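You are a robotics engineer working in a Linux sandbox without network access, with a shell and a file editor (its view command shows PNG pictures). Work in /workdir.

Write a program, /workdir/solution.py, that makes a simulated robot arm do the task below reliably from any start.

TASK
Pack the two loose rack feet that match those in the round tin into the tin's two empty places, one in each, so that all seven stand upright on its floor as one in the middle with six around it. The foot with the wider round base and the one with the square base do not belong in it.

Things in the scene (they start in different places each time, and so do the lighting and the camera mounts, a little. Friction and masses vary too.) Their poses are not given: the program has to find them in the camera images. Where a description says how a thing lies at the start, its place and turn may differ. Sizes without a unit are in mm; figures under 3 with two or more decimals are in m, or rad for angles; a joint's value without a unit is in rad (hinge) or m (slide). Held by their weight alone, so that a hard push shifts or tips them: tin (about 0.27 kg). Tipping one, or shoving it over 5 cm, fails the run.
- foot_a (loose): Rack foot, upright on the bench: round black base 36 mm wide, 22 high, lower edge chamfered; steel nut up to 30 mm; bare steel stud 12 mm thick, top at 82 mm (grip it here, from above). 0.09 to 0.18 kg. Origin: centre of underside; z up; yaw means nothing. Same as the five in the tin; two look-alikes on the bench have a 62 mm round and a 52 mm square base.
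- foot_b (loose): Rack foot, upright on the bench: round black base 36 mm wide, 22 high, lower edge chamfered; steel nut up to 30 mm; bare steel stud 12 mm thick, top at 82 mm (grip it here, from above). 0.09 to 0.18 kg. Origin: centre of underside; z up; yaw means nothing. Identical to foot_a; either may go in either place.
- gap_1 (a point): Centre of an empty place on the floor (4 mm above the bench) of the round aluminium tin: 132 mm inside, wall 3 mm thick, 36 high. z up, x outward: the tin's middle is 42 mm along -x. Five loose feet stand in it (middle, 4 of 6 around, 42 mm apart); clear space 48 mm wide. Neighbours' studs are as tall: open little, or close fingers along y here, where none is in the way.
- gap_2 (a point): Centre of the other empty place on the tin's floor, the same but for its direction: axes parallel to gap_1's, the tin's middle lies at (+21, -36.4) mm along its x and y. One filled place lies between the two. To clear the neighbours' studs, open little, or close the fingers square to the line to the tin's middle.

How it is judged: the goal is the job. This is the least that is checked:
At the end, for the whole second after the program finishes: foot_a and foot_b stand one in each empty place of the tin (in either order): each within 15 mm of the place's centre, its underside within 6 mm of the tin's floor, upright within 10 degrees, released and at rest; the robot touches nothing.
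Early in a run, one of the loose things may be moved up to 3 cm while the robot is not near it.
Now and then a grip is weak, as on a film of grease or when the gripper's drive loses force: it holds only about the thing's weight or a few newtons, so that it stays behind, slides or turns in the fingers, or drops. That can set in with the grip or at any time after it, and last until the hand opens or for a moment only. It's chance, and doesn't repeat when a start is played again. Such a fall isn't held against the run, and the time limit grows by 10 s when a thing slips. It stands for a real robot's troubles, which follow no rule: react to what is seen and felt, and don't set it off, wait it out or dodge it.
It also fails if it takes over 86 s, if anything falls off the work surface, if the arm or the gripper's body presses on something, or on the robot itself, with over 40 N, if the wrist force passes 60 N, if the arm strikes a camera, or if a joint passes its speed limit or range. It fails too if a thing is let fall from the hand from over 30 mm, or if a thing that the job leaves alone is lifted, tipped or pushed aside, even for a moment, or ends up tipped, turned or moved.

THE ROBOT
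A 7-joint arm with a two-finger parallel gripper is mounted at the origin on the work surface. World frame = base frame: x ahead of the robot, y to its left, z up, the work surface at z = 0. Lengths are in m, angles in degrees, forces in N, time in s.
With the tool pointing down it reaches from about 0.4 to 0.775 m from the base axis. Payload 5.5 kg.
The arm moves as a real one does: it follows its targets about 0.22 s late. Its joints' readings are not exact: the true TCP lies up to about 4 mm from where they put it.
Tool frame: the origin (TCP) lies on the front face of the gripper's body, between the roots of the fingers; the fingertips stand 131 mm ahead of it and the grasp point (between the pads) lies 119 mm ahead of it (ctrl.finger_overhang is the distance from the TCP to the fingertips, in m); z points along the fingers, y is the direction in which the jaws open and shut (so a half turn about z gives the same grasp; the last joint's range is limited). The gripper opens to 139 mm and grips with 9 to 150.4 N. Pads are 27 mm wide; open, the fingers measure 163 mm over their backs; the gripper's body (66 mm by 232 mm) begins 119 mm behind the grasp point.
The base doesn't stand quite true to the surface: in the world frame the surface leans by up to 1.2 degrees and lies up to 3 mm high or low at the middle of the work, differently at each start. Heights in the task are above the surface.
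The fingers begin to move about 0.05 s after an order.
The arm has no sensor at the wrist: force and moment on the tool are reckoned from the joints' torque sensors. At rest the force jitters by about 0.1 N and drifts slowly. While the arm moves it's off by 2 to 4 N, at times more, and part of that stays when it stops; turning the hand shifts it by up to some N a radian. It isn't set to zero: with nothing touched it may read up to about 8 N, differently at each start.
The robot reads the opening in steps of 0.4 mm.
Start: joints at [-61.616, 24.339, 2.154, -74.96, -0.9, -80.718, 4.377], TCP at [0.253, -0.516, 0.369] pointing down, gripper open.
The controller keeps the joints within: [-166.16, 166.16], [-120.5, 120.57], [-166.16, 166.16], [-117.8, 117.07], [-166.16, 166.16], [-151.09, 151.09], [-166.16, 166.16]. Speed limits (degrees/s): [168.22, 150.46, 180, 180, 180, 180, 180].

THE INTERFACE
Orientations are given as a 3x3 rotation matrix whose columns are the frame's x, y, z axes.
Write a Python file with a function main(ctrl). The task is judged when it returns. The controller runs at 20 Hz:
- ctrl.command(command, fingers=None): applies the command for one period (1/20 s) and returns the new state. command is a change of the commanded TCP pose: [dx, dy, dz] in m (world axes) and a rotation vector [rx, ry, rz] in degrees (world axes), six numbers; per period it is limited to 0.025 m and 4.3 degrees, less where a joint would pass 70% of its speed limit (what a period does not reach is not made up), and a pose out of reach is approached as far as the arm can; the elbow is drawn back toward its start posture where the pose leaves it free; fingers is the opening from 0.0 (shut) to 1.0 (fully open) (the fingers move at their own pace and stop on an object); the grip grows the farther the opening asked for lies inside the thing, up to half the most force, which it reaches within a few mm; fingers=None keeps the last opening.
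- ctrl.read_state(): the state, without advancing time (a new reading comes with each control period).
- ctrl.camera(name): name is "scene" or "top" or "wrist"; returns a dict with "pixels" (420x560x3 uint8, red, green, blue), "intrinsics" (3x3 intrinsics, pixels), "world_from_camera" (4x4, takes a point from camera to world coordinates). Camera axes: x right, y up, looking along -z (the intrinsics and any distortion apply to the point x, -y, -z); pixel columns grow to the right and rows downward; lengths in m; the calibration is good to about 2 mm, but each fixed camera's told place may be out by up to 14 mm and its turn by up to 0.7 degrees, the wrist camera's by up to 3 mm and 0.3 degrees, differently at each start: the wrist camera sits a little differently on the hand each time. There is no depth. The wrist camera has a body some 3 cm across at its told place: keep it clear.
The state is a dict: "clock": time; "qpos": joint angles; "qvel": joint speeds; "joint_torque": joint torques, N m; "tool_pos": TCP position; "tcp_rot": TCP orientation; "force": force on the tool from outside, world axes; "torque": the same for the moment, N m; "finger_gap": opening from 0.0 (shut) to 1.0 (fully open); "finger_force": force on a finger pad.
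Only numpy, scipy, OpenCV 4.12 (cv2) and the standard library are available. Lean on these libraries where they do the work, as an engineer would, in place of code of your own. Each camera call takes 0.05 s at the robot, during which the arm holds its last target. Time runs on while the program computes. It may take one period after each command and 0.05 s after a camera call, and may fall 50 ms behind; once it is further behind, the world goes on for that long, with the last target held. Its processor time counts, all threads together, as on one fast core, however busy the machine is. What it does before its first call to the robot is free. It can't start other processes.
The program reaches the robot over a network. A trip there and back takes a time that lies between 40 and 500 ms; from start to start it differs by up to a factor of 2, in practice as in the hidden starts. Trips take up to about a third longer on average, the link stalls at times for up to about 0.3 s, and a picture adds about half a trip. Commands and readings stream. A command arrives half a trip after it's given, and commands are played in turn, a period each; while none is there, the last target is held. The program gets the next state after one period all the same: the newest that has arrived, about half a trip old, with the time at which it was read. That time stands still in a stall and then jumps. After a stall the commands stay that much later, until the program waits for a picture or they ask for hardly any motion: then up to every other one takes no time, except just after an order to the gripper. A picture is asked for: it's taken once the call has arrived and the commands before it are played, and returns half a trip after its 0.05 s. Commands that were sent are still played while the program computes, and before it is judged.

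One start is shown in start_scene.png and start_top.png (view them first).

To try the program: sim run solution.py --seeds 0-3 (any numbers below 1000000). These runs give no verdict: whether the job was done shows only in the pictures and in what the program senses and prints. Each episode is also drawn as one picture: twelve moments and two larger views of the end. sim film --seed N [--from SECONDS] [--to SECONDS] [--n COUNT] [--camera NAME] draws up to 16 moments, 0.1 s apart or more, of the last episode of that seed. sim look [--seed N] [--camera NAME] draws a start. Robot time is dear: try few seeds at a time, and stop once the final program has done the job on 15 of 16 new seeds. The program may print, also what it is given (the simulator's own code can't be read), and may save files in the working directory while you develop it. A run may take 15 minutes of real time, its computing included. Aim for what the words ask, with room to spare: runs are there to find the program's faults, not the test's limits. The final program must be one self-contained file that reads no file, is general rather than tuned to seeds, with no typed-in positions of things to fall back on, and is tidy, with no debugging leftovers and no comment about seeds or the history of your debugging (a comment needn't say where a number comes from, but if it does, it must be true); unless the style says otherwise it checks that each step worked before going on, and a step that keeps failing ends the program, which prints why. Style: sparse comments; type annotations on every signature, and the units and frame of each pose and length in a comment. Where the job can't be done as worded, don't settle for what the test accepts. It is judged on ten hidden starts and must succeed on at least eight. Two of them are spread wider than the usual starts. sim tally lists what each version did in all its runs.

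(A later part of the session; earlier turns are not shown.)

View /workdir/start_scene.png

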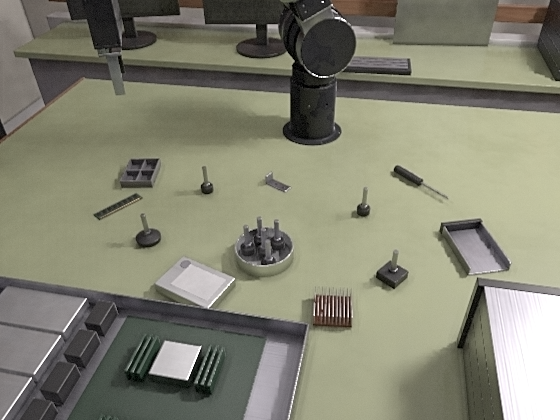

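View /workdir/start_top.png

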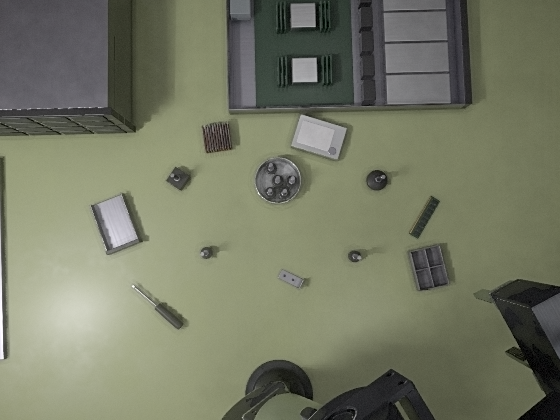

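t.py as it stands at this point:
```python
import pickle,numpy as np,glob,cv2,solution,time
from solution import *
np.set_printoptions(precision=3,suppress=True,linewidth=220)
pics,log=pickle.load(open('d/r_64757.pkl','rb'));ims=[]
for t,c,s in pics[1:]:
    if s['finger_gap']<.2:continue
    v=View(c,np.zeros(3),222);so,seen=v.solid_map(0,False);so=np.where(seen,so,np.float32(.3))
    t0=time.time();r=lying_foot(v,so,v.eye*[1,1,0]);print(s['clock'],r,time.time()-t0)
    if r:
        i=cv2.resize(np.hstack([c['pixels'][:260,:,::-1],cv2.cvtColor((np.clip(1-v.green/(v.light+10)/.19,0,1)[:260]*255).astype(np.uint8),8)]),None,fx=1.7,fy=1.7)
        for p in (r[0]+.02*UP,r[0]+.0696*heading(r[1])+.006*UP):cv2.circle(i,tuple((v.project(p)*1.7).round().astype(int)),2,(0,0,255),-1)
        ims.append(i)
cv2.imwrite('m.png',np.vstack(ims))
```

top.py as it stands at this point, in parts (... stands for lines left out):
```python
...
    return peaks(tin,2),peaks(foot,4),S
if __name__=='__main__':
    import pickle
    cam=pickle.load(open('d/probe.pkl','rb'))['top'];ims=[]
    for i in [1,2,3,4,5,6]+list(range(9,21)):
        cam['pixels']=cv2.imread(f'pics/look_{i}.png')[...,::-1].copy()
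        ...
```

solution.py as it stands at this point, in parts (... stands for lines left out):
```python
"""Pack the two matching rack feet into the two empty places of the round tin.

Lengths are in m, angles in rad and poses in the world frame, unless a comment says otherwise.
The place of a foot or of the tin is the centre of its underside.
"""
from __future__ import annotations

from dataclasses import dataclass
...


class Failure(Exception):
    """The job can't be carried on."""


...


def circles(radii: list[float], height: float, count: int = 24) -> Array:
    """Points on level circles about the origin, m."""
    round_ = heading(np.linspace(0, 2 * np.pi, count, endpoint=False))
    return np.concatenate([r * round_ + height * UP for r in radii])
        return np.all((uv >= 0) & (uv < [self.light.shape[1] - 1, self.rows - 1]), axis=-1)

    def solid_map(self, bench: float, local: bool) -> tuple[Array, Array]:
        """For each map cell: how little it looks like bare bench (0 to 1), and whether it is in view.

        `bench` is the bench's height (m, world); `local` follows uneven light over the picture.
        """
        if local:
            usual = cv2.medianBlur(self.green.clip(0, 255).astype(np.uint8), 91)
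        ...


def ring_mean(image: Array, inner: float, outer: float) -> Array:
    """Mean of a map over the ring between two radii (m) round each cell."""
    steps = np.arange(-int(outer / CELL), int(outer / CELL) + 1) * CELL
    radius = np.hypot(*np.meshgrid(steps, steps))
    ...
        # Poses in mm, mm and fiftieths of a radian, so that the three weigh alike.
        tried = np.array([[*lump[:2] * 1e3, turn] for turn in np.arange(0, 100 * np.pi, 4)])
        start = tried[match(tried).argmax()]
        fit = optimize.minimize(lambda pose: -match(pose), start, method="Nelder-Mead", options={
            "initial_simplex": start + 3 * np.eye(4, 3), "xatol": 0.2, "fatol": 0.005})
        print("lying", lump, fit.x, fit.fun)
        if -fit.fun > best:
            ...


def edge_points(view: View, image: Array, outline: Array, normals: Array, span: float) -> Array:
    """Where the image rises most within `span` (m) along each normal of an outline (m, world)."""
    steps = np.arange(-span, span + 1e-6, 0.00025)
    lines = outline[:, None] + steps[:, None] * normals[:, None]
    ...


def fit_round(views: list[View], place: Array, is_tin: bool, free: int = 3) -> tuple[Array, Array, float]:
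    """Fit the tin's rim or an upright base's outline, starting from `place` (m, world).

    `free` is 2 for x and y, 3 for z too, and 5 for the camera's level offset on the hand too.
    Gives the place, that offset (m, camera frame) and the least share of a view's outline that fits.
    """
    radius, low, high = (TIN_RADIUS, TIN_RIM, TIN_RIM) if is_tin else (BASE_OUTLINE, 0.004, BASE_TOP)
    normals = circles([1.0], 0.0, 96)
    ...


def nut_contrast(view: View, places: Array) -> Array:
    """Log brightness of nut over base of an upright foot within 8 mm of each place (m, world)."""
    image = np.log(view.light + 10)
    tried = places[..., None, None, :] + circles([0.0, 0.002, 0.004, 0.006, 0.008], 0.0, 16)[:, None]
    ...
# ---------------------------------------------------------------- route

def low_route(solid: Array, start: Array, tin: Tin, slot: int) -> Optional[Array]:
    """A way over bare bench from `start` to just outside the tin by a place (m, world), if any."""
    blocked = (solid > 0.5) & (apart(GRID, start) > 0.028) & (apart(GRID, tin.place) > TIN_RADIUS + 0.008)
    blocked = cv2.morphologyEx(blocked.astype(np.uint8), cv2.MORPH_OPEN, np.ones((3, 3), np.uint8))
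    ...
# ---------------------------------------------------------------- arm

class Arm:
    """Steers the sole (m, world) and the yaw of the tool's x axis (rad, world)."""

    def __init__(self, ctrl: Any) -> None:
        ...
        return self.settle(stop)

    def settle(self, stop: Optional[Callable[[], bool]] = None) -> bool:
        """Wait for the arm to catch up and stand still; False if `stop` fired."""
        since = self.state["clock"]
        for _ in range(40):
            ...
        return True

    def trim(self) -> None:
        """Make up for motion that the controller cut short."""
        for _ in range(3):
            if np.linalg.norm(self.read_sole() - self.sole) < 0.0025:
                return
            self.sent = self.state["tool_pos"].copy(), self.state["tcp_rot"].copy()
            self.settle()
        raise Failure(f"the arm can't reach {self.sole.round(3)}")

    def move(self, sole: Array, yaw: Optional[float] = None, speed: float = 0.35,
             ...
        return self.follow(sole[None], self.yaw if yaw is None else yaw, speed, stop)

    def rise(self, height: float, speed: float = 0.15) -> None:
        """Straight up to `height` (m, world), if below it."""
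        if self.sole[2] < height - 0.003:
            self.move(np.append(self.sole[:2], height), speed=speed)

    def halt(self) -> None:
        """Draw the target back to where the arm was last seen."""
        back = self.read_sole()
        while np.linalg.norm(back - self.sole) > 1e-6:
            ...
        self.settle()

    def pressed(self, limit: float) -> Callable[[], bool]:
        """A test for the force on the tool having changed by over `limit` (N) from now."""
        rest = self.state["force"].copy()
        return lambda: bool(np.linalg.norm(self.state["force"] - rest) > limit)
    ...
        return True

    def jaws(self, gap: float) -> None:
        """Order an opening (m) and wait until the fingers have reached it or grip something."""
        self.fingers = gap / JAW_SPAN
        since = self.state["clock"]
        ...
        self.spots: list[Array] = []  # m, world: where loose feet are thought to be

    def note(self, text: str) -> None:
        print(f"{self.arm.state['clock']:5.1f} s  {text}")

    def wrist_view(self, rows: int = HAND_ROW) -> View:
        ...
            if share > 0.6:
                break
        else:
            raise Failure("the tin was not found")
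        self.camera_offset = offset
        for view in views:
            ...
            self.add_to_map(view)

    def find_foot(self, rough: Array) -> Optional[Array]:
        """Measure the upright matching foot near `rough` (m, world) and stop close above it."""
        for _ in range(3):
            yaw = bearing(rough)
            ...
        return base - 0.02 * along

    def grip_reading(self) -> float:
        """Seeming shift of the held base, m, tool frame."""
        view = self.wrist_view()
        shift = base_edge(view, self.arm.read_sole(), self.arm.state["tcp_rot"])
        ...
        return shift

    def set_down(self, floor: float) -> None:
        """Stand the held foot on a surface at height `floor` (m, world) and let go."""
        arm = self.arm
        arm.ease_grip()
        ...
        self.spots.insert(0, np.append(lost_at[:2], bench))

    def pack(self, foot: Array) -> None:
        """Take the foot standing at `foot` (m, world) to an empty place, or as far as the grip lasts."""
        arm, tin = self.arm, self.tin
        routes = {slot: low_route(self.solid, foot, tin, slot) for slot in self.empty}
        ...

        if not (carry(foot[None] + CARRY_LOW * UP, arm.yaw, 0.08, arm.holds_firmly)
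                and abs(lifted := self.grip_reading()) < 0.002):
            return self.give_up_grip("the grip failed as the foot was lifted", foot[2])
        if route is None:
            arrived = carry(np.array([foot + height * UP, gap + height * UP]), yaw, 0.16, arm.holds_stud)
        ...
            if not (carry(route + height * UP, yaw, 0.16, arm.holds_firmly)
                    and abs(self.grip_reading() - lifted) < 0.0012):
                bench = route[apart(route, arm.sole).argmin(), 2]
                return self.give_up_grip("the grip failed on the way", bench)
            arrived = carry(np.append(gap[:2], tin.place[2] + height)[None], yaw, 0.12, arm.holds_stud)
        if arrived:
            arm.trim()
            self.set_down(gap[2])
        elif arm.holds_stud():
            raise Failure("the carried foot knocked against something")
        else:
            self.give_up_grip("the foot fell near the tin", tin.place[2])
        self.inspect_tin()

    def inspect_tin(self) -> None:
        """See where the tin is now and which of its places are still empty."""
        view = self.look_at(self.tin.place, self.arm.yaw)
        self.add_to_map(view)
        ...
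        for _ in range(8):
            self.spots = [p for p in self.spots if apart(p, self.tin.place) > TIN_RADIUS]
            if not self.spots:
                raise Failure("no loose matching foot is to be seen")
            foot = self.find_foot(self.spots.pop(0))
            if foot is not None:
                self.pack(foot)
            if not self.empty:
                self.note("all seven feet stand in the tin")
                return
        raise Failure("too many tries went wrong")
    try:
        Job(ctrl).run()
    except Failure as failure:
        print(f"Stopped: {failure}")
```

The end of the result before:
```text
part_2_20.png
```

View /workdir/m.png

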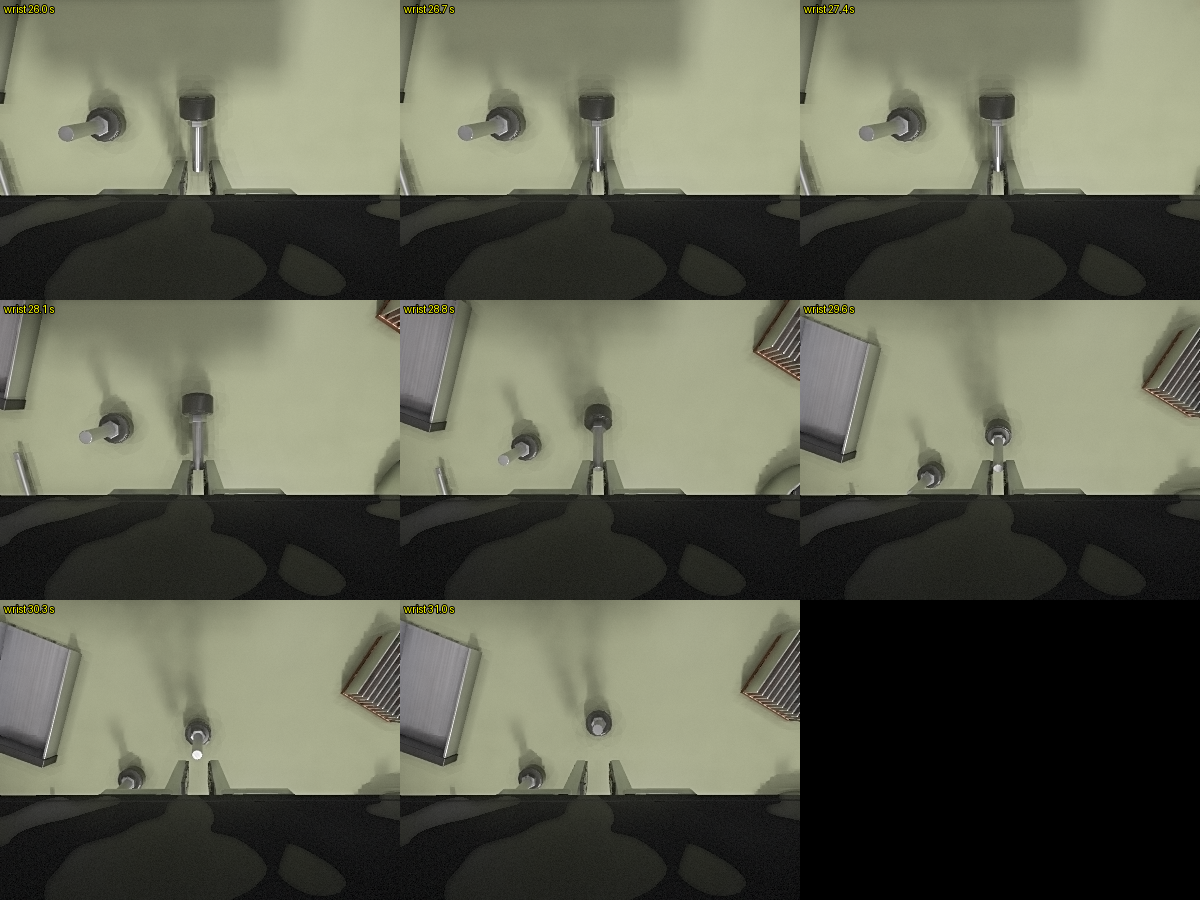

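```bash
cd /workdir; cat > solution.py <<'E'
"""Pack the two matching rack feet into the two empty places of the round tin.

The overhead camera finds the things roughly and the wrist camera measures them. Each foot is
carried low over bare bench, so that it comes to little harm if the grip fails.
The place of a foot or of the tin is the centre of its underside.
"""
from __future__ import annotations

from typing import Any, Callable, Optional

import cv2
import numpy as np
from scipy import ndimage, optimize, sparse
from scipy.sparse import csgraph
from scipy.spatial.transform import Rotation

Array = np.ndarray
Test = Callable[[], bool]

UP = np.array([0.0, 0.0, 1.0])
LEVEL = np.array([1.0, 1.0, 0.0])
PERIOD = 0.05  # s

# The things, in m; heights are above the thing's own underside.
BASE_EDGE, BASE_TOP, NUT_TOP, STUD_TOP = 0.004, 0.022, 0.030, 0.082
BASE_OUTLINE = 0.0172  # radius of the dark outline as the wrist camera sees it
STUD_WIDTH = 0.012
TIN_RADIUS, TIN_RIM, TIN_FLOOR, PITCH = 0.069, 0.036, 0.004, 0.042
FILLED, EMPTY = (1, 3, 4, 5), (0, 2)  # places round the tin, in steps of 60 degrees

# The hand is steered by its "sole": the point of the tool's z axis where a held foot's underside lies.
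TIP_ABOVE_SOLE = 0.042  # m, tool frame
CAMERA_AHEAD = 0.077  # m, along the tool's x axis
LOOK_HEIGHT, CARRY_LOW, CARRY_HIGH = 0.085, 0.047, 0.125  # m, sole above the bench
JAW_SPAN, JAW_OPEN, JAW_RELEASE = 0.139, 0.034, 0.024  # m between the pads
JAW_LIGHT, JAW_PINCH = 0.0114, 0.0117  # m between the pads: about 11 N and 3 N on a stud
FIRM_GRIP = 55.0  # N; a sound grip reads 75
HAND_ROW = 222  # px: the hand shows in the wrist picture below this row

# Map of the bench: cell size and cell centres, m, world.
CELL = 0.002
GRID = np.stack(np.meshgrid(np.arange(0.15, 0.88, CELL), np.arange(-0.66, 0.66, CELL),
                            indexing="ij"), axis=-1)


class Failure(Exception):
    """The job can't be carried on."""


def heading(angle: float | Array) -> Array:
    """Level unit vector(s) for angle(s) in rad."""
    return np.stack([np.cos(angle), np.sin(angle), np.zeros_like(angle)], axis=-1)


def bearing(point: Array) -> float:
    """Direction (rad, world) of a point (m, world) from the robot's base."""
    return float(np.arctan2(point[1], point[0]))


def handy_yaw(line: float, point: Array) -> float:
    """Of the two yaws along `line` (rad, world), the one that turns the wrist less at `point` (m, world)."""
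    return bearing(point) + (line - bearing(point) + np.pi / 2) % np.pi - np.pi / 2


def apart(a: Array, b: Array) -> Array:
    """Distance in the first two coordinates, in their unit."""
    return np.linalg.norm(a[..., :2] - b[..., :2], axis=-1)


def circles(radii: list[float], height: float, count: int = 24) -> Array:
    """Points on level circles about the origin, m."""
    spokes = heading(np.linspace(0, 2 * np.pi, count, endpoint=False))
    return np.concatenate([radius * spokes + height * UP for radius in radii])


# ---------------------------------------------------------------- vision

class View:
    """A picture, usable above row `rows`, and the pose of its camera (m, world)."""

    def __init__(self, shot: dict[str, Any], rows: Optional[int] = None) -> None:
        pixels = shot["pixels"].astype(np.float32)
        self.light = pixels[..., 1]
        self.green = pixels[..., 1] - pixels[..., 2]
        self.intrinsics = shot["intrinsics"]
        self.axes = shot["world_from_camera"][:3, :3]
        self.eye = shot["world_from_camera"][:3, 3].copy()
        self.rows = rows or len(pixels)

    def level_shift(self, offset: Array) -> Array:
        """An offset along the camera's x and y (m) as a level shift (m, world)."""
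        return self.axes[:, :2] @ offset * LEVEL

    def project(self, points: Array) -> Array:
        """Points (m, world) to pixels."""
        local = (points - self.eye) @ self.axes * [1, -1, -1]
        return (local / local[..., 2:] @ self.intrinsics.T)[..., :2]

    def sample(self, image: Array, points: Array) -> Array:
        """The image's values where points (m, world) show."""
        uv = self.project(points)
        return ndimage.map_coordinates(image, [uv[..., 1], uv[..., 0]], order=1, mode="nearest")

    def sees(self, points: Array) -> Array:
        """Whether points (m, world) lie in the usable part of the picture."""
        uv = self.project(points)
        return np.all((uv >= 0) & (uv < [self.light.shape[1] - 1, self.rows - 1]), axis=-1)

    def solid_map(self, bench: float, wide: bool = False) -> tuple[Array, Array]:
        """For each map cell: how little it looks like bare bench (0 to 1), and whether it is in view.

        `bench` is the bench's height (m, world); `wide` allows for uneven light over the picture.
        """
        if wide:
            usual = cv2.medianBlur(self.green.clip(0, 255).astype(np.uint8), 91)
        else:
            usual = np.percentile(self.green[:self.rows], 60)
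        solid = np.clip((0.7 - self.green / np.maximum(usual, 8)) / 0.35, 0, 1).astype(np.float32)
        cells = np.dstack([GRID, np.full(GRID.shape[:2], bench + 0.018)])
        seen = self.sees(cells)
        solid = cv2.remap(solid, self.project(cells).astype(np.float32), None, cv2.INTER_LINEAR)
        return np.where(seen, solid, np.float32(0.2)), seen


def ring_mean(image: Array, inner: float, outer: float) -> Array:
    """Mean of a map over the ring between two radii (m) round each cell."""
    steps = np.arange(-int(outer / CELL), int(outer / CELL) + 1) * CELL
    radius = np.hypot(*np.meshgrid(steps, steps))
    kernel = ((radius >= inner) & (radius < outer)).astype(np.float32)
    return cv2.filter2D(image, -1, kernel / kernel.sum())


def peaks(score: Array, least: float, bench: float) -> list[Array]:
    """A map's best local maxima within the arm's reach, as places (m, world) at height `bench`."""
    reach = np.linalg.norm(GRID, axis=-1)
    score = np.where((reach > 0.32) & (reach < 0.82), score, -np.inf)
    found = []
    while score.max() > least and len(found) < 8:
        best = GRID[np.unravel_index(score.argmax(), score.shape)]
        score[apart(GRID, best) < 0.03] = -np.inf
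        found.append(np.append(best, bench))
    return found


def tin_spots(solid: Array) -> list[Array]:
    """Round patches of the tin's size in a map, best first (m, world)."""
    return peaks(ring_mean(solid, 0.050, 0.067) - ring_mean(solid, 0.073, 0.085), 0.55, 0.0)


def foot_spots(solid: Array, bench: float) -> list[Array]:
    """Round patches of a matching base's size, best first (m, world); look-alikes fill the outer ring."""
    return peaks(ring_mean(solid, 0, 0.016) - 1.5 * ring_mean(solid, 0.023, 0.030), 0.4, bench)


def edge_points(view: View, image: Array, outline: Array, normals: Array, span: float) -> Array:
    """Where the image rises most within `span` (m) along each normal of an outline (m, world)."""
    steps = np.arange(-span, span + 1e-6, 0.00025)
    lines = outline[:, None] + steps[:, None] * normals[:, None]
    rise = ndimage.gaussian_filter1d(view.sample(image, lines), 2.5, axis=1, order=1)
    return lines[np.arange(len(lines)), rise.argmax(axis=1)]


def fit_round(views: list[View], place: Array, is_tin: bool, free: int) -> tuple[Array, Array, float]:
    """Fit the tin's rim or an upright base's outline, starting from `place` (m, world).

    `free` is 2 for x and y, 3 for z too, and 5 for the camera's offset on the hand too.
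    Gives the place, that offset (m, camera frame) and the least share of a view's outline that fits.
    """
    radius, low, high = (TIN_RADIUS, TIN_RIM, TIN_RIM) if is_tin else (BASE_OUTLINE, BASE_EDGE, BASE_TOP)
    normals = circles([1.0], 0.0, 96)
    values = np.append(place, [0.0, 0.0])

    def trace(view: View, span: float) -> tuple[Array, Array]:
        """Rays (m, world) to the edge within `span` (m) of the outline, and its heights (m) on the thing."""
        centre = values[:3] - view.level_shift(values[3:])
        outline = centre + radius * normals
        heights = np.where(np.sum((outline - view.eye) * normals, axis=1) > 0, high, low)
        outline[:, 2] += heights
        seen = view.sees(outline)
        if not is_tin:
            stud = view.project(centre + np.linspace(NUT_TOP, STUD_TOP, 8)[:, None] * UP)
            seen &= apart(view.project(outline)[:, None], stud).min(axis=1) > 9  # px
        points = edge_points(view, view.green if is_tin else view.light, outline[seen], normals[seen], span)
        return points - view.eye, heights[seen]

    def misses(guess_mm: Array, edges: list[tuple[Array, Array]]) -> list[Array]:
        """For each view, how far its rays pass from the outline, mm."""
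        guess = np.append(guess_mm / 1e3, values[free:])
        result = []
        for view, (rays, heights) in zip(views, edges):
            eye = view.eye + view.level_shift(guess[3:])
            hits = eye + rays * ((guess[2] + heights - eye[2]) / rays[:, 2])[:, None]
            result.append(1e3 * (apart(hits, guess) - radius))
        return result

    for span in (0.010 if is_tin else 0.006, 0.004, 0.002):
        edges = [trace(view, span) for view in views]
        if min(len(rays) for rays, _ in edges) < 20:
            return place, np.zeros(2), 0.0
        fit = optimize.least_squares(lambda guess: np.concatenate(misses(guess, edges)),
                                     1e3 * values[:free], loss="cauchy", f_scale=0.5)
        values[:free] = fit.x / 1e3
    return values[:3], values[3:], min(np.mean(np.abs(miss) < 1) for miss in misses(fit.x, edges))


def fit_turn(views: list[View], place: Array) -> float:
    """The turn (rad, world) of the tin at `place` (m, world) that best explains its four outer feet."""
    angles = np.radians(np.arange(0, 360, 0.5))
    ring = place + PITCH * heading(angles) + TIN_FLOOR * UP
    parts = [(1.5, circles([0.002, 0.005], STUD_TOP, 12)), (-0.5, circles([0.007], STUD_TOP, 12)),
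             (1.0, circles([0.005, 0.008], NUT_TOP, 12)), (-2.5, circles([0.0125, 0.016], BASE_TOP)),
             (0.5, circles([0.0195], BASE_TOP / 2))]  # a bright stud and nut on a dark base
    contrast = sum(weight * view.sample(np.log(view.light + 10), ring[:, None] + points).mean(axis=1)
                   for view in views for weight, points in parts)
    return float(angles[sum(np.roll(contrast, -120 * slot) for slot in FILLED).argmax()])


def nut_contrast(view: View, places: Array) -> Array:
    """Log brightness of nut over base of an upright foot within 8 mm of each place (m, world)."""
    image = np.log(view.light + 10)
    tried = places[..., None, None, :] + circles([0.0, 0.002, 0.004, 0.006, 0.008], 0.0, 16)[:, None]
    nut = view.sample(image, tried + circles([0.0075], NUT_TOP))
    base = view.sample(image, tried + circles([0.013], BASE_TOP))
    return np.median(nut - base, axis=-1).max(axis=-1)


def base_shift(view: View, sole: Array, axes: Array) -> float:
    """Seeming shift (m, along the tool's x) of a held base, given the sole (m) and tool axes (world).

    It changes by about 1 mm for 5 mm of slide or 1 degree of turn. Needs bare bench beneath.
    """
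    steps = np.arange(-0.008, 0.010, 0.0001)
    arc = BASE_OUTLINE * heading(np.linspace(-0.6, 0.6, 15)) - BASE_EDGE * UP
    light = view.sample(view.light, sole + (arc[:, None] + steps[:, None] * [1, 0, 0]) @ axes.T)
    rise = np.median(ndimage.gaussian_filter1d(light, 6, axis=1, order=1), axis=0)
    edges = (rise == ndimage.maximum_filter1d(rise, 15)) & (rise >= 0.4 * rise.max())
    return float(steps[edges].max(initial=steps[0]))


def lying_foot(view: View, solid: Array, near: Array) -> Optional[tuple[Array, float]]:
    """The toppled foot within 0.2 m of `near` (m, world), seen in `view` and its map `solid`.

    Gives the middle of its base (m, world, at bench height) and the way its stud points (rad, world).
    """
    def patch(along: tuple[float, float], across: list[float], height: float) -> Array:
        """Points in m from under the middle of the base, x along the stud."""
        return np.array([[x, side * y, height] for x in np.linspace(*along, 6)
                         for y in across for side in (-1, 1)])

    base = patch((-0.008, 0.007), [0.004, 0.008, 0.012], 0.022)
    stud = patch((0.022, 0.066), [0.002], 0.011)
    around = np.vstack([patch((-0.010, 0.010), [0.021], 0.018), patch((0.024, 0.068), [0.008], 0.010),
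                        patch((-0.018, -0.016), [0.008], 0.014), patch((0.072, 0.076), [0.002], 0.007)])
    hue = cv2.GaussianBlur(view.green, (0, 0), 0.8) / cv2.GaussianBlur(view.light + 10, (0, 0), 0.8)
    grey = np.clip(1 - hue / np.percentile(hue[:view.rows], 60), 0, 1)
    units = np.array([0.001, 0.001, 0.02])  # m, m, rad

    def mismatch(scaled: Array) -> float:
        """For a pose (x, y, direction; world) given in `units`."""
        x, y, turn = scaled * units
        axes = np.array([heading(turn), heading(turn + np.pi / 2), UP])
        on_base, on_stud, outside = (view.sample(grey, part @ axes + [x, y, near[2]]).mean()
                                     for part in (base, stud, around))
        return outside - 0.5 * (on_base + on_stud)

    lumps = ring_mean(solid, 0, 0.012) - 1.5 * ring_mean(solid, 0.024, 0.032)
    fits = []
    for lump in peaks(np.where(apart(GRID, near) < 0.2, lumps, 0), 0.3, near[2]):
        start = min((np.append(lump[:2], turn) / units for turn in np.arange(0, 2 * np.pi, 0.1)), key=mismatch)
        fits.append(optimize.minimize(mismatch, start, method="Nelder-Mead", options={
            "initial_simplex": start + 3 * np.eye(4, 3), "xatol": 0.2, "fatol": 0.005}))
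    best = min(fits, key=lambda fit: fit.fun, default=None)
    if best is None or best.fun > -0.5:
        return None
    x, y, turn = best.x * units
    return np.array([x, y, near[2]]), float(turn)


class Tin:
    """The tin's place (m, world) and the direction from its middle to place 0 (rad, world)."""

    def __init__(self, place: Array, turn: float) -> None:
        self.place = place
        self.turn = turn

    def outward(self, slot: int) -> float:
        """Direction from the middle to a place, rad, world."""
        return self.turn + slot * np.pi / 3

    def slot(self, slot: int) -> Array:
        """Centre of a place on the floor, m, world."""
        return self.place + PITCH * heading(self.outward(slot)) + TIN_FLOOR * UP

    def places(self) -> Array:
        """The six outer places and then the middle one, m, world."""
        return np.array([self.slot(k) for k in range(6)] + [self.place + TIN_FLOOR * UP])


# ---------------------------------------------------------------- route

def low_route(solid: Array, start: Array, tin: Tin, slot: int) -> Optional[Array]:
    """A way over bare bench from `start` to just outside the tin by a place (m, world), if any."""
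    blocked = (solid > 0.5) & (apart(GRID, start) > 0.028) & (apart(GRID, tin.place) > TIN_RADIUS + 0.008)
    blocked = cv2.morphologyEx(blocked.astype(np.uint8), cv2.MORPH_OPEN, np.ones((3, 3), np.uint8))
    cells = GRID[::4, ::4]
    from_wall = apart(cells, tin.place) - TIN_RADIUS
    room = np.minimum(cv2.distanceTransform(1 - blocked, cv2.DIST_L2, 5)[::4, ::4] * CELL, from_wall)  # m
    reach = np.linalg.norm(cells, axis=-1)
    free = ((room > 0.026) | (apart(cells, start) < 0.012)) & (reach > 0.36) & (reach < 0.79)
    cost = 1 + (0.045 / np.maximum(room, 0.01)) ** 3

    index = np.arange(free.size).reshape(free.shape)
    links = [(index[:-1], index[1:]), (index[:, :-1], index[:, 1:]),
             (index[:-1, :-1], index[1:, 1:]), (index[:-1, 1:], index[1:, :-1])]
    a, b = (np.concatenate([link[k].ravel() for link in links]) for k in (0, 1))
    usable = free.flat[a] & free.flat[b]
    a, b, points = a[usable], b[usable], cells.reshape(-1, 2)
    weight = apart(points[a], points[b]) * (cost.flat[a] + cost.flat[b]) / 2
    graph = sparse.csr_matrix((weight, (a, b)), shape=(free.size, free.size))
    total, before = csgraph.dijkstra(graph, directed=False, indices=apart(points, start).argmin(),
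                                     return_predecessors=True)

    # The way in must be near enough to radial to clear the neighbours' studs.
    gap = tin.slot(slot)
    radial = (cells - gap[:2]) @ heading(tin.outward(slot))[:2] / (apart(cells, gap) + 1e-9)
    door = (radial > np.cos(np.radians(40))) & (from_wall < 0.040) & (room > 0.027)
    total = np.where(door, total.reshape(free.shape) + 0.8 * (1 - radial) + 0.024 * cost, np.inf)
    if not np.isfinite(total.min()):
        return None
    chain = [total.argmin()]
    while before[chain[-1]] >= 0:
        chain.append(before[chain[-1]])
    way = points[chain[::-1]]
    way = np.vstack([start[:2], ndimage.gaussian_filter1d(way, 2, axis=0, mode="nearest"), way[-1]])
    return np.column_stack([way, np.linspace(start[2], tin.place[2], len(way))])


# ---------------------------------------------------------------- arm

class Arm:
    """Steers the sole (m, world) and the yaw of the tool's x axis (rad, world)."""

    def __init__(self, ctrl: Any) -> None:
        self.ctrl = ctrl
        self.state = ctrl.read_state()
        self.length = ctrl.finger_overhang + TIP_ABOVE_SOLE  # m, TCP to sole
        self.sent = self.state["tool_pos"].copy(), self.state["tcp_rot"].copy()  # TCP pose, m, world
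        self.sole = self.read_sole()
        self.yaw = bearing(self.state["tcp_rot"][:, 0])
        self.opening = JAW_OPEN  # m, as ordered

    def read_sole(self) -> Array:
        """The sole by the joints' readings, m, world."""
        return self.state["tool_pos"] + self.length * self.state["tcp_rot"][:, 2]

    def read_opening(self) -> float:
        """Between the pads, m."""
        return self.state["finger_gap"] * JAW_SPAN

    def pose(self) -> tuple[Array, Array]:
        """The TCP pose aimed at (m, world); near the ends of its reach the hand leans a little."""
        reach = np.hypot(*self.sole[:2])
        nearest = 0.42 - 0.5 * min(self.sole[2], 0.1)
        lean = (np.clip(reach, nearest, 0.765) - reach) / 0.48  # rad; the sole is 0.48 m from the wrist
        upright = np.column_stack([heading(self.yaw), heading(self.yaw - np.pi / 2), -UP])
        axes = Rotation.from_rotvec(lean * heading(bearing(self.sole) + np.pi / 2)).as_matrix() @ upright
        return self.sole - self.length * axes[:, 2], axes

    def step(self, count: int = 1) -> None:
        for _ in range(count):
            tcp, axes = self.pose()
            turn = Rotation.from_matrix(axes @ self.sent[1].T).as_rotvec(degrees=True)
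            self.state = self.ctrl.command(np.append(tcp - self.sent[0], turn), self.opening / JAW_SPAN)
            self.sent = tcp, axes

    def follow(self, way: Array, yaw: float, speed: float, stop: Optional[Test] = None) -> bool:
        """Move through `way` (m, world) to `yaw` (rad) at up to `speed` (m/s); False if `stop` fired."""
        way = np.vstack([self.sole, way])
        run = np.append(0, np.cumsum(np.linalg.norm(np.diff(way, axis=0), axis=1) + 1e-9))
        count = int(max(run[-1] / speed, abs(yaw - self.yaw) / 1.5) / PERIOD) + 1
        pace = np.convolve(np.ones(count), np.hanning(min(count, 9) + 3)[1:-1])
        first_yaw = self.yaw
        for share in np.cumsum(pace) / pace.sum():
            self.sole = np.array([np.interp(share * run[-1], run, axis) for axis in way.T])
            self.yaw = first_yaw + share * (yaw - first_yaw)
            self.step()
            if stop and stop():
                return False
        return self.settle(stop)

    def move(self, sole: Array, yaw: float, speed: float, stop: Optional[Test] = None) -> bool:
        """As `follow`, straight to `sole` (m, world)."""
        return self.follow(sole[None], yaw, speed, stop)

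    def settle(self, stop: Optional[Test] = None) -> bool:
        """Wait for the arm to catch up and stand still; False if `stop` fired."""
        since = self.state["clock"]
        for _ in range(40):
            clock, sole = self.state["clock"], self.read_sole()
            self.step()
            if stop and stop():
                return False
            still = np.linalg.norm(self.read_sole() - sole) < 0.004 * (self.state["clock"] - clock)
            there = np.linalg.norm(self.read_sole() - self.sole) < 0.002
            if still and self.state["clock"] - since > (0.3 if there else 0.9):
                break
        return True

    def trim(self) -> None:
        """Make up for motion that the controller cut short."""
        for _ in range(4):
            if np.linalg.norm(self.read_sole() - self.sole) < 0.0025:
                return
            self.sent = self.state["tool_pos"].copy(), self.state["tcp_rot"].copy()
            self.settle()
        raise Failure(f"the arm can't reach {self.sole.round(3)}")

    def halt(self) -> None:
        """Draw the target back to where the arm was last seen."""
        back = self.read_sole()
        for sole in np.linspace(self.sole, back, int(np.linalg.norm(back - self.sole) / 0.008) + 2)[1:]:
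            self.sole = sole
            self.step()
        self.settle()

    def pressed(self, limit: float) -> Test:
        """A test for the force on the tool having changed by over `limit` (N) from now."""
        rest = self.state["force"].copy()
        return lambda: bool(np.linalg.norm(self.state["force"] - rest) > limit)

    def rise(self, height: float) -> None:
        """Straight up to `height` (m, world), if below it."""
        if self.sole[2] < height - 0.003:
            self.move(np.append(self.sole[:2], height), self.yaw, 0.15)

    def lower(self, height: float, speed: float, limit: float) -> bool:
        """Straight down to `height` (m, world) at `speed` (m/s); True if stopped by over `limit` (N)."""
        if self.sole[2] <= height or self.move(np.append(self.sole[:2], height), self.yaw, speed,
                                               self.pressed(limit)):
            return False
        self.halt()
        return True

    def jaws(self, opening: float) -> None:
        """Order an opening (m) and wait until the fingers have reached it or grip something."""
        self.opening = opening
        since = self.state["clock"]
        for _ in range(50):
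            self.step()
            gripping = opening == 0 and self.state["finger_force"] > FIRM_GRIP
            if gripping or abs(self.read_opening() - opening) < 0.001 or self.state["clock"] - since > 1.0:
                break
        self.step(2)

    def holds_stud(self) -> bool:
        return abs(self.read_opening() - STUD_WIDTH) < 0.004 and self.state["finger_force"] > 0.5

    def holds_firmly(self) -> bool:
        return self.holds_stud() and self.state["finger_force"] > FIRM_GRIP


# ---------------------------------------------------------------- the job

class Job:
    def __init__(self, ctrl: Any) -> None:
        self.ctrl = ctrl
        self.arm = Arm(ctrl)
        self.wrist_offset = np.zeros(2)  # m, camera frame: error of the wrist camera's told place
        self.top_offset = np.zeros(3)  # m, world: the same for the overhead camera
        self.solid = np.ones(GRID.shape[:2], np.float32)
        self.slant = np.full(GRID.shape[:2], np.inf)  # m, level, to the camera that mapped each cell
        self.others = np.zeros(GRID.shape[:2], bool)  # cells under things that are to be left alone
        self.tin = Tin(np.zeros(3), 0.0)
        self.empty = list(EMPTY)
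        self.spots: list[Array] = []  # m, world: where loose feet may stand
        self.lost: Optional[Array] = None  # m, world: where a foot last left the hand outside the tin

    def note(self, text: str) -> None:
        print(f"{self.arm.state['clock']:5.1f} s  {text}")

    def wrist_view(self) -> View:
        view = View(self.ctrl.camera("wrist"), HAND_ROW)
        view.eye += view.level_shift(self.wrist_offset)
        return view

    def look_at(self, place: Array, yaw: float) -> View:
        """A wrist picture from straight above `place` (m, world) with the hand at `yaw` (rad, world)."""
        self.arm.rise(place[2] + LOOK_HEIGHT - 0.015)
        self.arm.opening = JAW_OPEN
        self.arm.move(place - CAMERA_AHEAD * heading(yaw) + LOOK_HEIGHT * UP, yaw, 0.4)
        self.arm.trim()
        return self.wrist_view()

    def add_to_map(self, view: View) -> Array:
        """Keep for each cell the steepest of the recent views; gives this view's own map."""
        solid, seen = view.solid_map(self.tin.place[2])
        slant = apart(GRID, view.eye)
        better = seen & (slant < self.slant + 0.05)
        self.solid[better], self.slant[better] = solid[better], slant[better]
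        return solid

    def survey(self) -> None:
        """Find the things from overhead; measure the tin and both cameras' errors from two sides of it."""
        top = View(self.ctrl.camera("top"))
        for rough in tin_spots(top.solid_map(0.0, wide=True)[0]):
            views = [self.look_at(rough, bearing(rough) - 1.4)]
            near = [p for p in tin_spots(views[0].solid_map(0.0)[0]) if apart(p, rough) < 0.07]
            if near:
                views.append(self.look_at(near[0], bearing(rough) + 1.4))
                place, offset, share = fit_round(views, near[0], is_tin=True, free=5)
                if share > 0.6:
                    break
        else:
            raise Failure("the tin was not found")
        self.wrist_offset, self.top_offset = offset, (place - rough) * LEVEL
        top.eye += self.top_offset
        self.solid = top.solid_map(place[2], wide=True)[0]
        self.slant[:] = 0.25
        self.spots = foot_spots(self.solid, place[2])
        self.others = self.solid > 0.5
        for spot in self.spots[:2]:
            self.others &= apart(GRID, spot) > 0.035

        for view in views:
            view.eye += view.level_shift(offset)
        self.tin = Tin(place, fit_turn(views, place))
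        for view in views:
            self.add_to_map(view)
        if self.empty_places(views[1]) != list(EMPTY):
            raise Failure("the tin's two empty places were not found")
        self.note("tin measured")

    def empty_places(self, view: View) -> list[int]:
        contrast = nut_contrast(view, self.tin.places())
        return np.flatnonzero(contrast < 0.42 * np.median(contrast)).tolist()

    def inspect_tin(self) -> None:
        """See where the tin is now and which of its places are still empty."""
        for yaw in (self.arm.yaw, (self.arm.yaw + bearing(self.tin.place)) / 2 + 0.4):
            view = self.look_at(self.tin.place, yaw)
            place, _, share = fit_round([view], self.tin.place, is_tin=True, free=2)
            if share > 0.6:
                self.tin.place = place
                empty = self.empty_places(view)
                if set(empty) <= set(self.empty):
                    self.add_to_map(view)
                    self.empty = empty
                    return
        raise Failure("the tin or a foot in it is no longer as it was")

    def find_foot(self, rough: Array) -> Optional[Array]:
        """Measure the upright matching foot near `rough` (m, world) and stop close above it."""
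        for _ in range(3):
            yaw = bearing(rough)
            first = self.look_at(rough, yaw)
            fits = [fit_round([first], p, is_tin=False, free=2)
                    for p in foot_spots(self.add_to_map(first), rough[2])
                    if apart(p, rough) < 0.075 and apart(p, self.tin.place) > TIN_RADIUS]
            places = [p for p, _, share in fits if share > 0.65 and nut_contrast(first, p) > 0.28]
            if not places:
                return None
            rough = min(places, key=lambda p: apart(p, rough))
            if apart(rough, first.eye) > 0.05:
                continue
            # A second picture from another side gives the height and shows that it has not moved.
            self.arm.move(rough + 0.06 * UP - 0.02 * heading(yaw), yaw, 0.15)
            second = self.wrist_view()
            place, _, share = fit_round([first, second], rough, is_tin=False, free=3)
            unmoved = any(apart(p, place) < 0.008 for p in foot_spots(second.solid_map(place[2])[0], 0.0))
            if unmoved and share > 0.5 and abs(place[2] - self.tin.place[2]) < 0.018:
                return place
        return None

    def find_lying(self, near: Array) -> tuple[Array, float]:
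        """A toppled foot at rest about `near` (m, world): its base (m, world) and direction (rad, world)."""
        looks = [near + shift * heading(bearing(near)) for shift in (0.0, -0.11, 0.11)]
        last = None
        for _ in range(8):
            if not looks:
                raise Failure("the fallen foot was not found")
            aim = looks.pop(0)
            view = self.look_at(aim, bearing(aim))
            found = lying_foot(view, np.where(self.others, 0, self.add_to_map(view)), aim)
            if found is not None:
                if last is not None and apart(found[0], last) < 0.003:
                    return found
                last = found[0]
                looks.insert(0, last + 0.03 * heading(found[1]))
        raise Failure("the fallen foot keeps rolling")

    def stand_up(self, near: Array) -> Array:
        """Stand up the foot lying about `near` (m, world); gives where it should then be (m, world)."""
        arm = self.arm
        base, pointing = self.find_lying(near)
        self.note("standing up the fallen foot")
        along, yaw = heading(pointing), handy_yaw(pointing, base)
        pinch = base + 0.071 * along + (0.0025 - TIP_ABOVE_SOLE) * UP  # sole; the pads take the stud's end
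        if np.any(self.others & (apart(GRID, pinch) < 0.028)):
            raise Failure("there is no room for the fingers beside the fallen foot")
        arm.opening = JAW_RELEASE
        arm.move(np.append(pinch[:2], base[2] + 0.06), yaw, 0.3)
        arm.trim()
        if arm.lower(pinch[2] + 0.018, 0.08, 7) or arm.lower(pinch[2] + 0.004, 0.03, 5):
            return base
        if arm.lower(pinch[2], 0.004, 3):
            arm.move(arm.sole + 0.001 * UP, yaw, 0.02)
        arm.jaws(JAW_PINCH)
        arm.step(4)
        swing = np.linspace(0, np.pi / 2, 12)[1:, None]
        if not arm.follow(arm.sole + 0.073 * np.sin(swing) * UP - 0.06 * (1 - np.cos(swing)) * along,
                          yaw, 0.06, arm.pressed(15)):
            arm.halt()
        # As the pinch fades the foot first swings plumb and then slides down onto its base.
        for opening in np.linspace(JAW_PINCH, STUD_WIDTH, 30):
            arm.opening = opening
            arm.step()
        arm.jaws(JAW_RELEASE)
        return base

    def next_foot(self) -> Array:
        """The place (m, world) of an upright matching foot, with the hand close above it."""
        if self.lost is not None:
            rough, self.lost = self.lost, None
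            foot = self.find_foot(rough)
            for _ in range(2):
                if foot is None:
                    rough = self.stand_up(rough)
                    foot = self.find_foot(rough)
            if foot is None:
                raise Failure("the fallen foot could not be stood up")
            # If the other loose foot was found instead, the lost one is still to be fetched.
            self.spots = [rough if apart(p, foot) < 0.01 else p for p in self.spots]
            return foot
        for _ in range(2):
            while self.spots:
                foot = self.find_foot(self.spots.pop(0))
                if foot is not None:
                    return foot
            top = View(self.ctrl.camera("top"))
            top.eye += self.top_offset
            self.spots = foot_spots(top.solid_map(self.tin.place[2], wide=True)[0], self.tin.place[2])
        raise Failure("no loose matching foot is to be seen")

    def grip(self, foot: Array) -> bool:
        """Take the stud of the foot at `foot` (m, world); False if that failed."""
        arm = self.arm
        if not arm.move(foot, arm.yaw, 0.09, arm.pressed(10)):
            arm.halt()
            return False
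        arm.trim()
        arm.jaws(0.0)
        if not arm.holds_firmly():
            arm.jaws(JAW_OPEN)
            return False
        return True

    def carry(self, way: Array, yaw: float, speed: float, held: Test) -> bool:
        """Move as `Arm.follow` does; False once the foot is no longer `held` or knocks on something."""
        knocked = self.arm.pressed(20)
        return self.arm.follow(way, yaw, speed, lambda: knocked() or not held())

    def held_shift(self) -> float:
        """Seeming shift of the held base, m, tool frame."""
        return base_shift(self.wrist_view(), self.arm.read_sole(), self.arm.state["tcp_rot"])

    def set_down(self, floor: float) -> None:
        """Stand the held foot on a surface at height `floor` (m, world) and let go."""
        arm = self.arm
        arm.opening = JAW_LIGHT  # the stud now slides before the stiff arm can press hard
        if not arm.lower(floor + 0.006, 0.045, 7):
            arm.lower(floor - 0.005, 0.006, 3.5)
        arm.jaws(JAW_RELEASE)

    def recover(self, why: str, bench: float) -> None:
        """After a slip, stand the foot on the bench (height in m, world) if it is still in the hand."""
        self.note(why)
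        lost_at = self.arm.read_sole()
        self.arm.settle()
        if self.arm.holds_stud():
            lost_at = self.arm.read_sole()
            self.set_down(bench)
        self.lost = np.append(lost_at[:2], bench)

    def pack(self, foot: Array) -> None:
        """Take the foot standing at `foot` (m, world) to an empty place, or as far as the grip lasts."""
        arm, tin = self.arm, self.tin
        routes = {slot: low_route(self.solid, foot, tin, slot) for slot in self.empty}
        slot = min(routes, key=lambda k: np.inf if routes[k] is None else len(routes[k]))
        route, gap = routes[slot], tin.slot(slot)
        yaw = handy_yaw(tin.outward(slot), gap)

        if not self.grip(foot):
            self.note("the grip on the foot did not take")
            self.lost = foot
            return
        lifted = self.carry(foot[None] + CARRY_LOW * UP, arm.yaw, 0.08, arm.holds_firmly)
        shift = self.held_shift() if lifted else np.inf
        if abs(shift) > 0.002:
            self.recover("the grip failed as the foot was lifted", foot[2])
            return
        if route is None:
            self.note("no low way is clear: carrying the foot over the top")
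            way_in = np.array([foot, gap]) + CARRY_HIGH * UP
        elif (self.carry(route + CARRY_LOW * UP, yaw, 0.12, arm.holds_firmly)
              and abs(self.held_shift() - shift) < 0.0012):
            way_in = gap[None] + (CARRY_LOW - TIN_FLOOR) * UP
        else:
            self.recover("the grip failed on the way", route[apart(route, arm.sole).argmin(), 2])
            return

        if self.carry(way_in, yaw, 0.12, arm.holds_stud):
            arm.trim()
            self.set_down(gap[2])
        elif arm.holds_stud():
            arm.halt()
            raise Failure("the carried foot knocked against something")
        else:
            self.recover("the foot fell on the way into the tin", tin.place[2])
        self.inspect_tin()
        if slot not in self.empty:
            self.lost = None
            self.note("foot packed")
        elif self.lost is None:
            raise Failure("the foot that was set down does not stand in its place")

    def run(self) -> None:
        self.survey()
        for _ in range(6):
            self.pack(self.next_foot())
            if not self.empty:
                self.note("all seven feet stand in the tin")
                return
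        raise Failure("the grip failed too often")


def main(ctrl: Any) -> None:
    try:
        Job(ctrl).run()
    except Failure as failure:
        print(f"Stopped: {failure}")
E
mkdir -p looks; for s in $(seq 100 139); do p=$(sim look --seed $s --camera top | sed 's/picture: //'); mv $p looks/$s.png; done
cat > t.py <<'E'
import pickle,numpy as np,glob,cv2
from solution import *
np.set_printoptions(precision=2,suppress=True,linewidth=220)
cam=pickle.load(open('d/probe.pkl','rb'))['top']
fs=lambda so:ring_mean(so,0,.016)-1.5*ring_mean(so,.023,.03)
at=lambda m,ps:np.array([m.flat[apart(GRID,p).argmin()] for p in ps])
for f in sorted(glob.glob('looks/*')):
    cam['pixels']=cv2.imread(f)[...,::-1];so=View(cam).solid_map(0,True)[0]
    t=tin_spots(so);p=foot_spots(so,0)
    print(f,t[0][:2],at(ring_mean(so,.05,.067)-ring_mean(so,.073,.085),t[:2]),np.array(p[:2])[:,:2].ravel(),at(fs(so),p[:4]),np.hypot(*np.array(p[:2])[:,:2].T))
sc=[]
for f in sorted(glob.glob('d/r_*')):
    pics,log=pickle.load(open(f,'rb'))
    for t,c,s in pics[3:]:
        if s['finger_gap']<.2:continue
        v=View(c,222);so=v.solid_map(0)[0];p=[q for q in foot_spots(so,0) if apart(q,v.eye)<.07]
        if p:sc.append(at(fs(so),p[:1])[0])
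print(np.sort(sc))
E
python3 t.py
```

```text
looks/100.png [0.64 0.02] [0.97 0.56] [ 0.62 -0.23  0.34 -0.21] [0.9  0.86 0.66 0.66] [0.66 0.4 ]
looks/101.png [ 0.69 -0.03] [0.96 0.64] [ 0.54 -0.12  0.53 -0.31] [0.98 0.96 0.67 0.67] [0.55 0.61]
looks/102.png [0.47 0.12] [0.97 0.57] [ 0.62  0.21  0.63 -0.23] [0.93 0.91 0.68 0.68] [0.65 0.67]
looks/103.png [0.6  0.11] [0.96 0.63] [ 0.36 -0.22  0.48  0.37] [0.98 0.92 0.68 0.67] [0.42 0.61]
looks/104.png [0.62 0.06] [0.93 0.59] [ 0.59 -0.27  0.57  0.36] [0.97 0.95 0.67 0.66] [0.64 0.68]
looks/105.png [ 0.57 -0.01] [0.93 0.62] [0.55 0.27 0.5  0.35] [0.96 0.94 0.71 0.68] [0.61 0.61]
looks/106.png [0.59 0.05] [0.96 0.64] [ 0.41 -0.28  0.59 -0.39] [0.97 0.91 0.65 0.64] [0.5  0.71]
looks/107.png [ 0.63 -0.05] [0.98 0.66] [ 0.38 -0.2   0.52  0.22] [0.98 0.98 0.65 0.65] [0.42 0.57]
looks/108.png [0.51 0.12] [0.91 0.62] [ 0.44  0.33  0.49 -0.4 ] [0.97 0.9  0.65 0.65] [0.55 0.64]
looks/109.png [ 0.55 -0.05] [0.97 0.57] [0.57 0.18 0.54 0.36] [0.98 0.96 0.66 0.64] [0.6  0.65]
looks/110.png [0.57 0.1 ] [0.96 0.63] [ 0.54  0.25  0.53 -0.28] [0.98 0.94 0.68 0.67] [0.6 0.6]
looks/111.png [ 0.52 -0.13] [0.96 0.58] [ 0.48  0.35  0.39 -0.25] [0.97 0.96 0.65 0.59] [0.59 0.46]
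looks/112.png [0.55 0.07] [0.93 0.62] [ 0.38 -0.2   0.61 -0.27] [0.95 0.94 0.67 0.67] [0.43 0.67]
looks/113.png [ 0.46 -0.04] [0.99 0.57] [ 0.48 -0.31  0.57 -0.16] [0.96 0.95 0.66 0.65] [0.57 0.59]
looks/114.png [ 0.67 -0.04] [0.89 0.69] [0.68 0.28 0.55 0.3 ] [0.92 0.9  0.67 0.66] [0.74 0.63]
looks/115.png [0.62 0.08] [0.85 0.62] [ 0.49 -0.32  0.43  0.23] [0.94 0.74 0.66 0.66] [0.59 0.49]
looks/116.png [0.46 0.17] [0.93] [0.51 0.3  0.58 0.31] [0.95 0.93 0.67 0.67] [0.59 0.65]
looks/117.png [ 0.65 -0.02] [0.9  0.65] [ 0.48  0.23  0.44 -0.15] [0.98 0.96 0.66 0.59] [0.54 0.47]
looks/118.png [0.51 0.15] [0.92 0.65] [ 0.62 -0.24  0.4   0.2 ] [0.97 0.95 0.79 0.68] [0.66 0.45]
looks/119.png [0.58 0.01] [0.94 0.62] [ 0.63 -0.23  0.26 -0.66] [0.99 0.89 0.86 0.65] [0.67 0.71]
looks/120.png [ 0.45 -0.1 ] [0.97 0.57] [ 0.49  0.35  0.64 -0.21] [0.97 0.97 0.68 0.68] [0.6  0.67]
looks/121.png [0.62 0.07] [0.95 0.59] [ 0.52  0.16  0.58 -0.32] [0.9  0.89 0.67 0.67] [0.54 0.66]
looks/122.png [ 0.56 -0.07] [0.97 0.59] [0.47 0.29 0.65 0.18] [0.88 0.8  0.67 0.66] [0.56 0.68]
looks/123.png [ 0.61 -0.14] [0.97 0.6 ] [ 0.43 -0.26  0.59  0.36] [0.98 0.91 0.66 0.62] [0.5  0.69]
looks/124.png [ 0.56 -0.03] [0.91 0.64] [0.53 0.2  0.6  0.37] [0.98 0.92 0.69 0.61] [0.56 0.71]
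looks/125.png [0.59 0.07] [0.96 0.61] [0.45 0.25 0.63 0.29] [0.88 0.87 0.86 0.67] [0.52 0.7 ]
looks/126.png [0.56 0.03] [0.96 0.6 ] [ 0.59 -0.26  0.5  -0.21] [0.98 0.97 0.66 0.66] [0.64 0.54]
looks/127.png [0.46 0.08] [0.97 0.59] [ 0.47  0.25  0.57 -0.28] [0.96 0.94 0.66 0.66] [0.53 0.64]
looks/128.png [ 0.61 -0.05] [0.99 0.56] [0.47 0.35 0.57 0.38] [0.97 0.96 0.67 0.67] [0.59 0.68]
looks/129.png [ 0.44 -0.07] [0.93 0.61] [ 0.53 -0.17  0.51 -0.25] [0.98 0.98 0.79 0.66] [0.56 0.57]
looks/130.png [0.41 0.04] [0.96 0.73] [ 0.5  -0.23  0.49  0.22] [0.97 0.95 0.66 0.63] [0.55 0.53]
looks/131.png [ 0.68 -0.01] [0.97 0.62] [ 0.57 -0.22  0.46 -0.18] [0.98 0.98 0.66 0.65] [0.61 0.5 ]
looks/132.png [0.53 0.07] [0.94 0.65] [ 0.52  0.25  0.47 -0.32] [0.96 0.95 0.82 0.67] [0.57 0.57]
looks/133.png [ 0.59 -0.09] [0.97 0.66] [ 0.51 -0.29  0.47  0.32] [0.97 0.86 0.67 0.66] [0.59 0.57]
looks/134.png [ 0.48 -0.08] [0.94 0.6 ] [0.6  0.35 0.36 0.38] [0.94 0.94 0.67 0.67] [0.69 0.52]
looks/135.png [ 0.63 -0.02] [0.97 0.66] [0.53 0.32 0.58 0.28] [0.92 0.91 0.65 0.6 ] [0.62 0.65]
looks/136.png [0.47 0.03] [0.97 0.64] [0.37 0.32 0.54 0.43] [0.97 0.91 0.65 0.65] [0.49 0.69]
looks/137.png [ 0.54 -0.09] [0.97 0.58] [ 0.33 -0.33  0.59  0.41] [0.97 0.92 0.67 0.67] [0.47 0.72]
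looks/138.png [ 0.57 -0.04] [0.97 0.63] [ 0.45 -0.34  0.63  0.29] [0.9  0.85 0.68 0.67] [0.56 0.7 ]
looks/139.png [0.45 0.12] [0.97 0.59] [0.39 0.37 0.57 0.15] [0.94 0.93 0.68 0.67] [0.54 0.59]
[0.79 0.8  0.87 0.88 0.91 0.91 0.93 0.93 0.93 0.93 0.93 0.94 0.94 0.94 0.94 0.94 0.94 0.94 0.94 0.94 0.94 0.94 0.94 0.94 0.94 0.95 0.95 0.95 0.95 0.95 0.95 0.95 0.95 0.97 0.97 0.97 0.97 0.97 0.97 0.98 0.99 0.99 0.99
 0.99 0.99 0.99 0.99 0.99 0.99 0.99 0.99 0.99 0.99 0.99 1.   1.   1.   1.   1.   1.   1.   1.   1.   1.   1.   1.  ]
```

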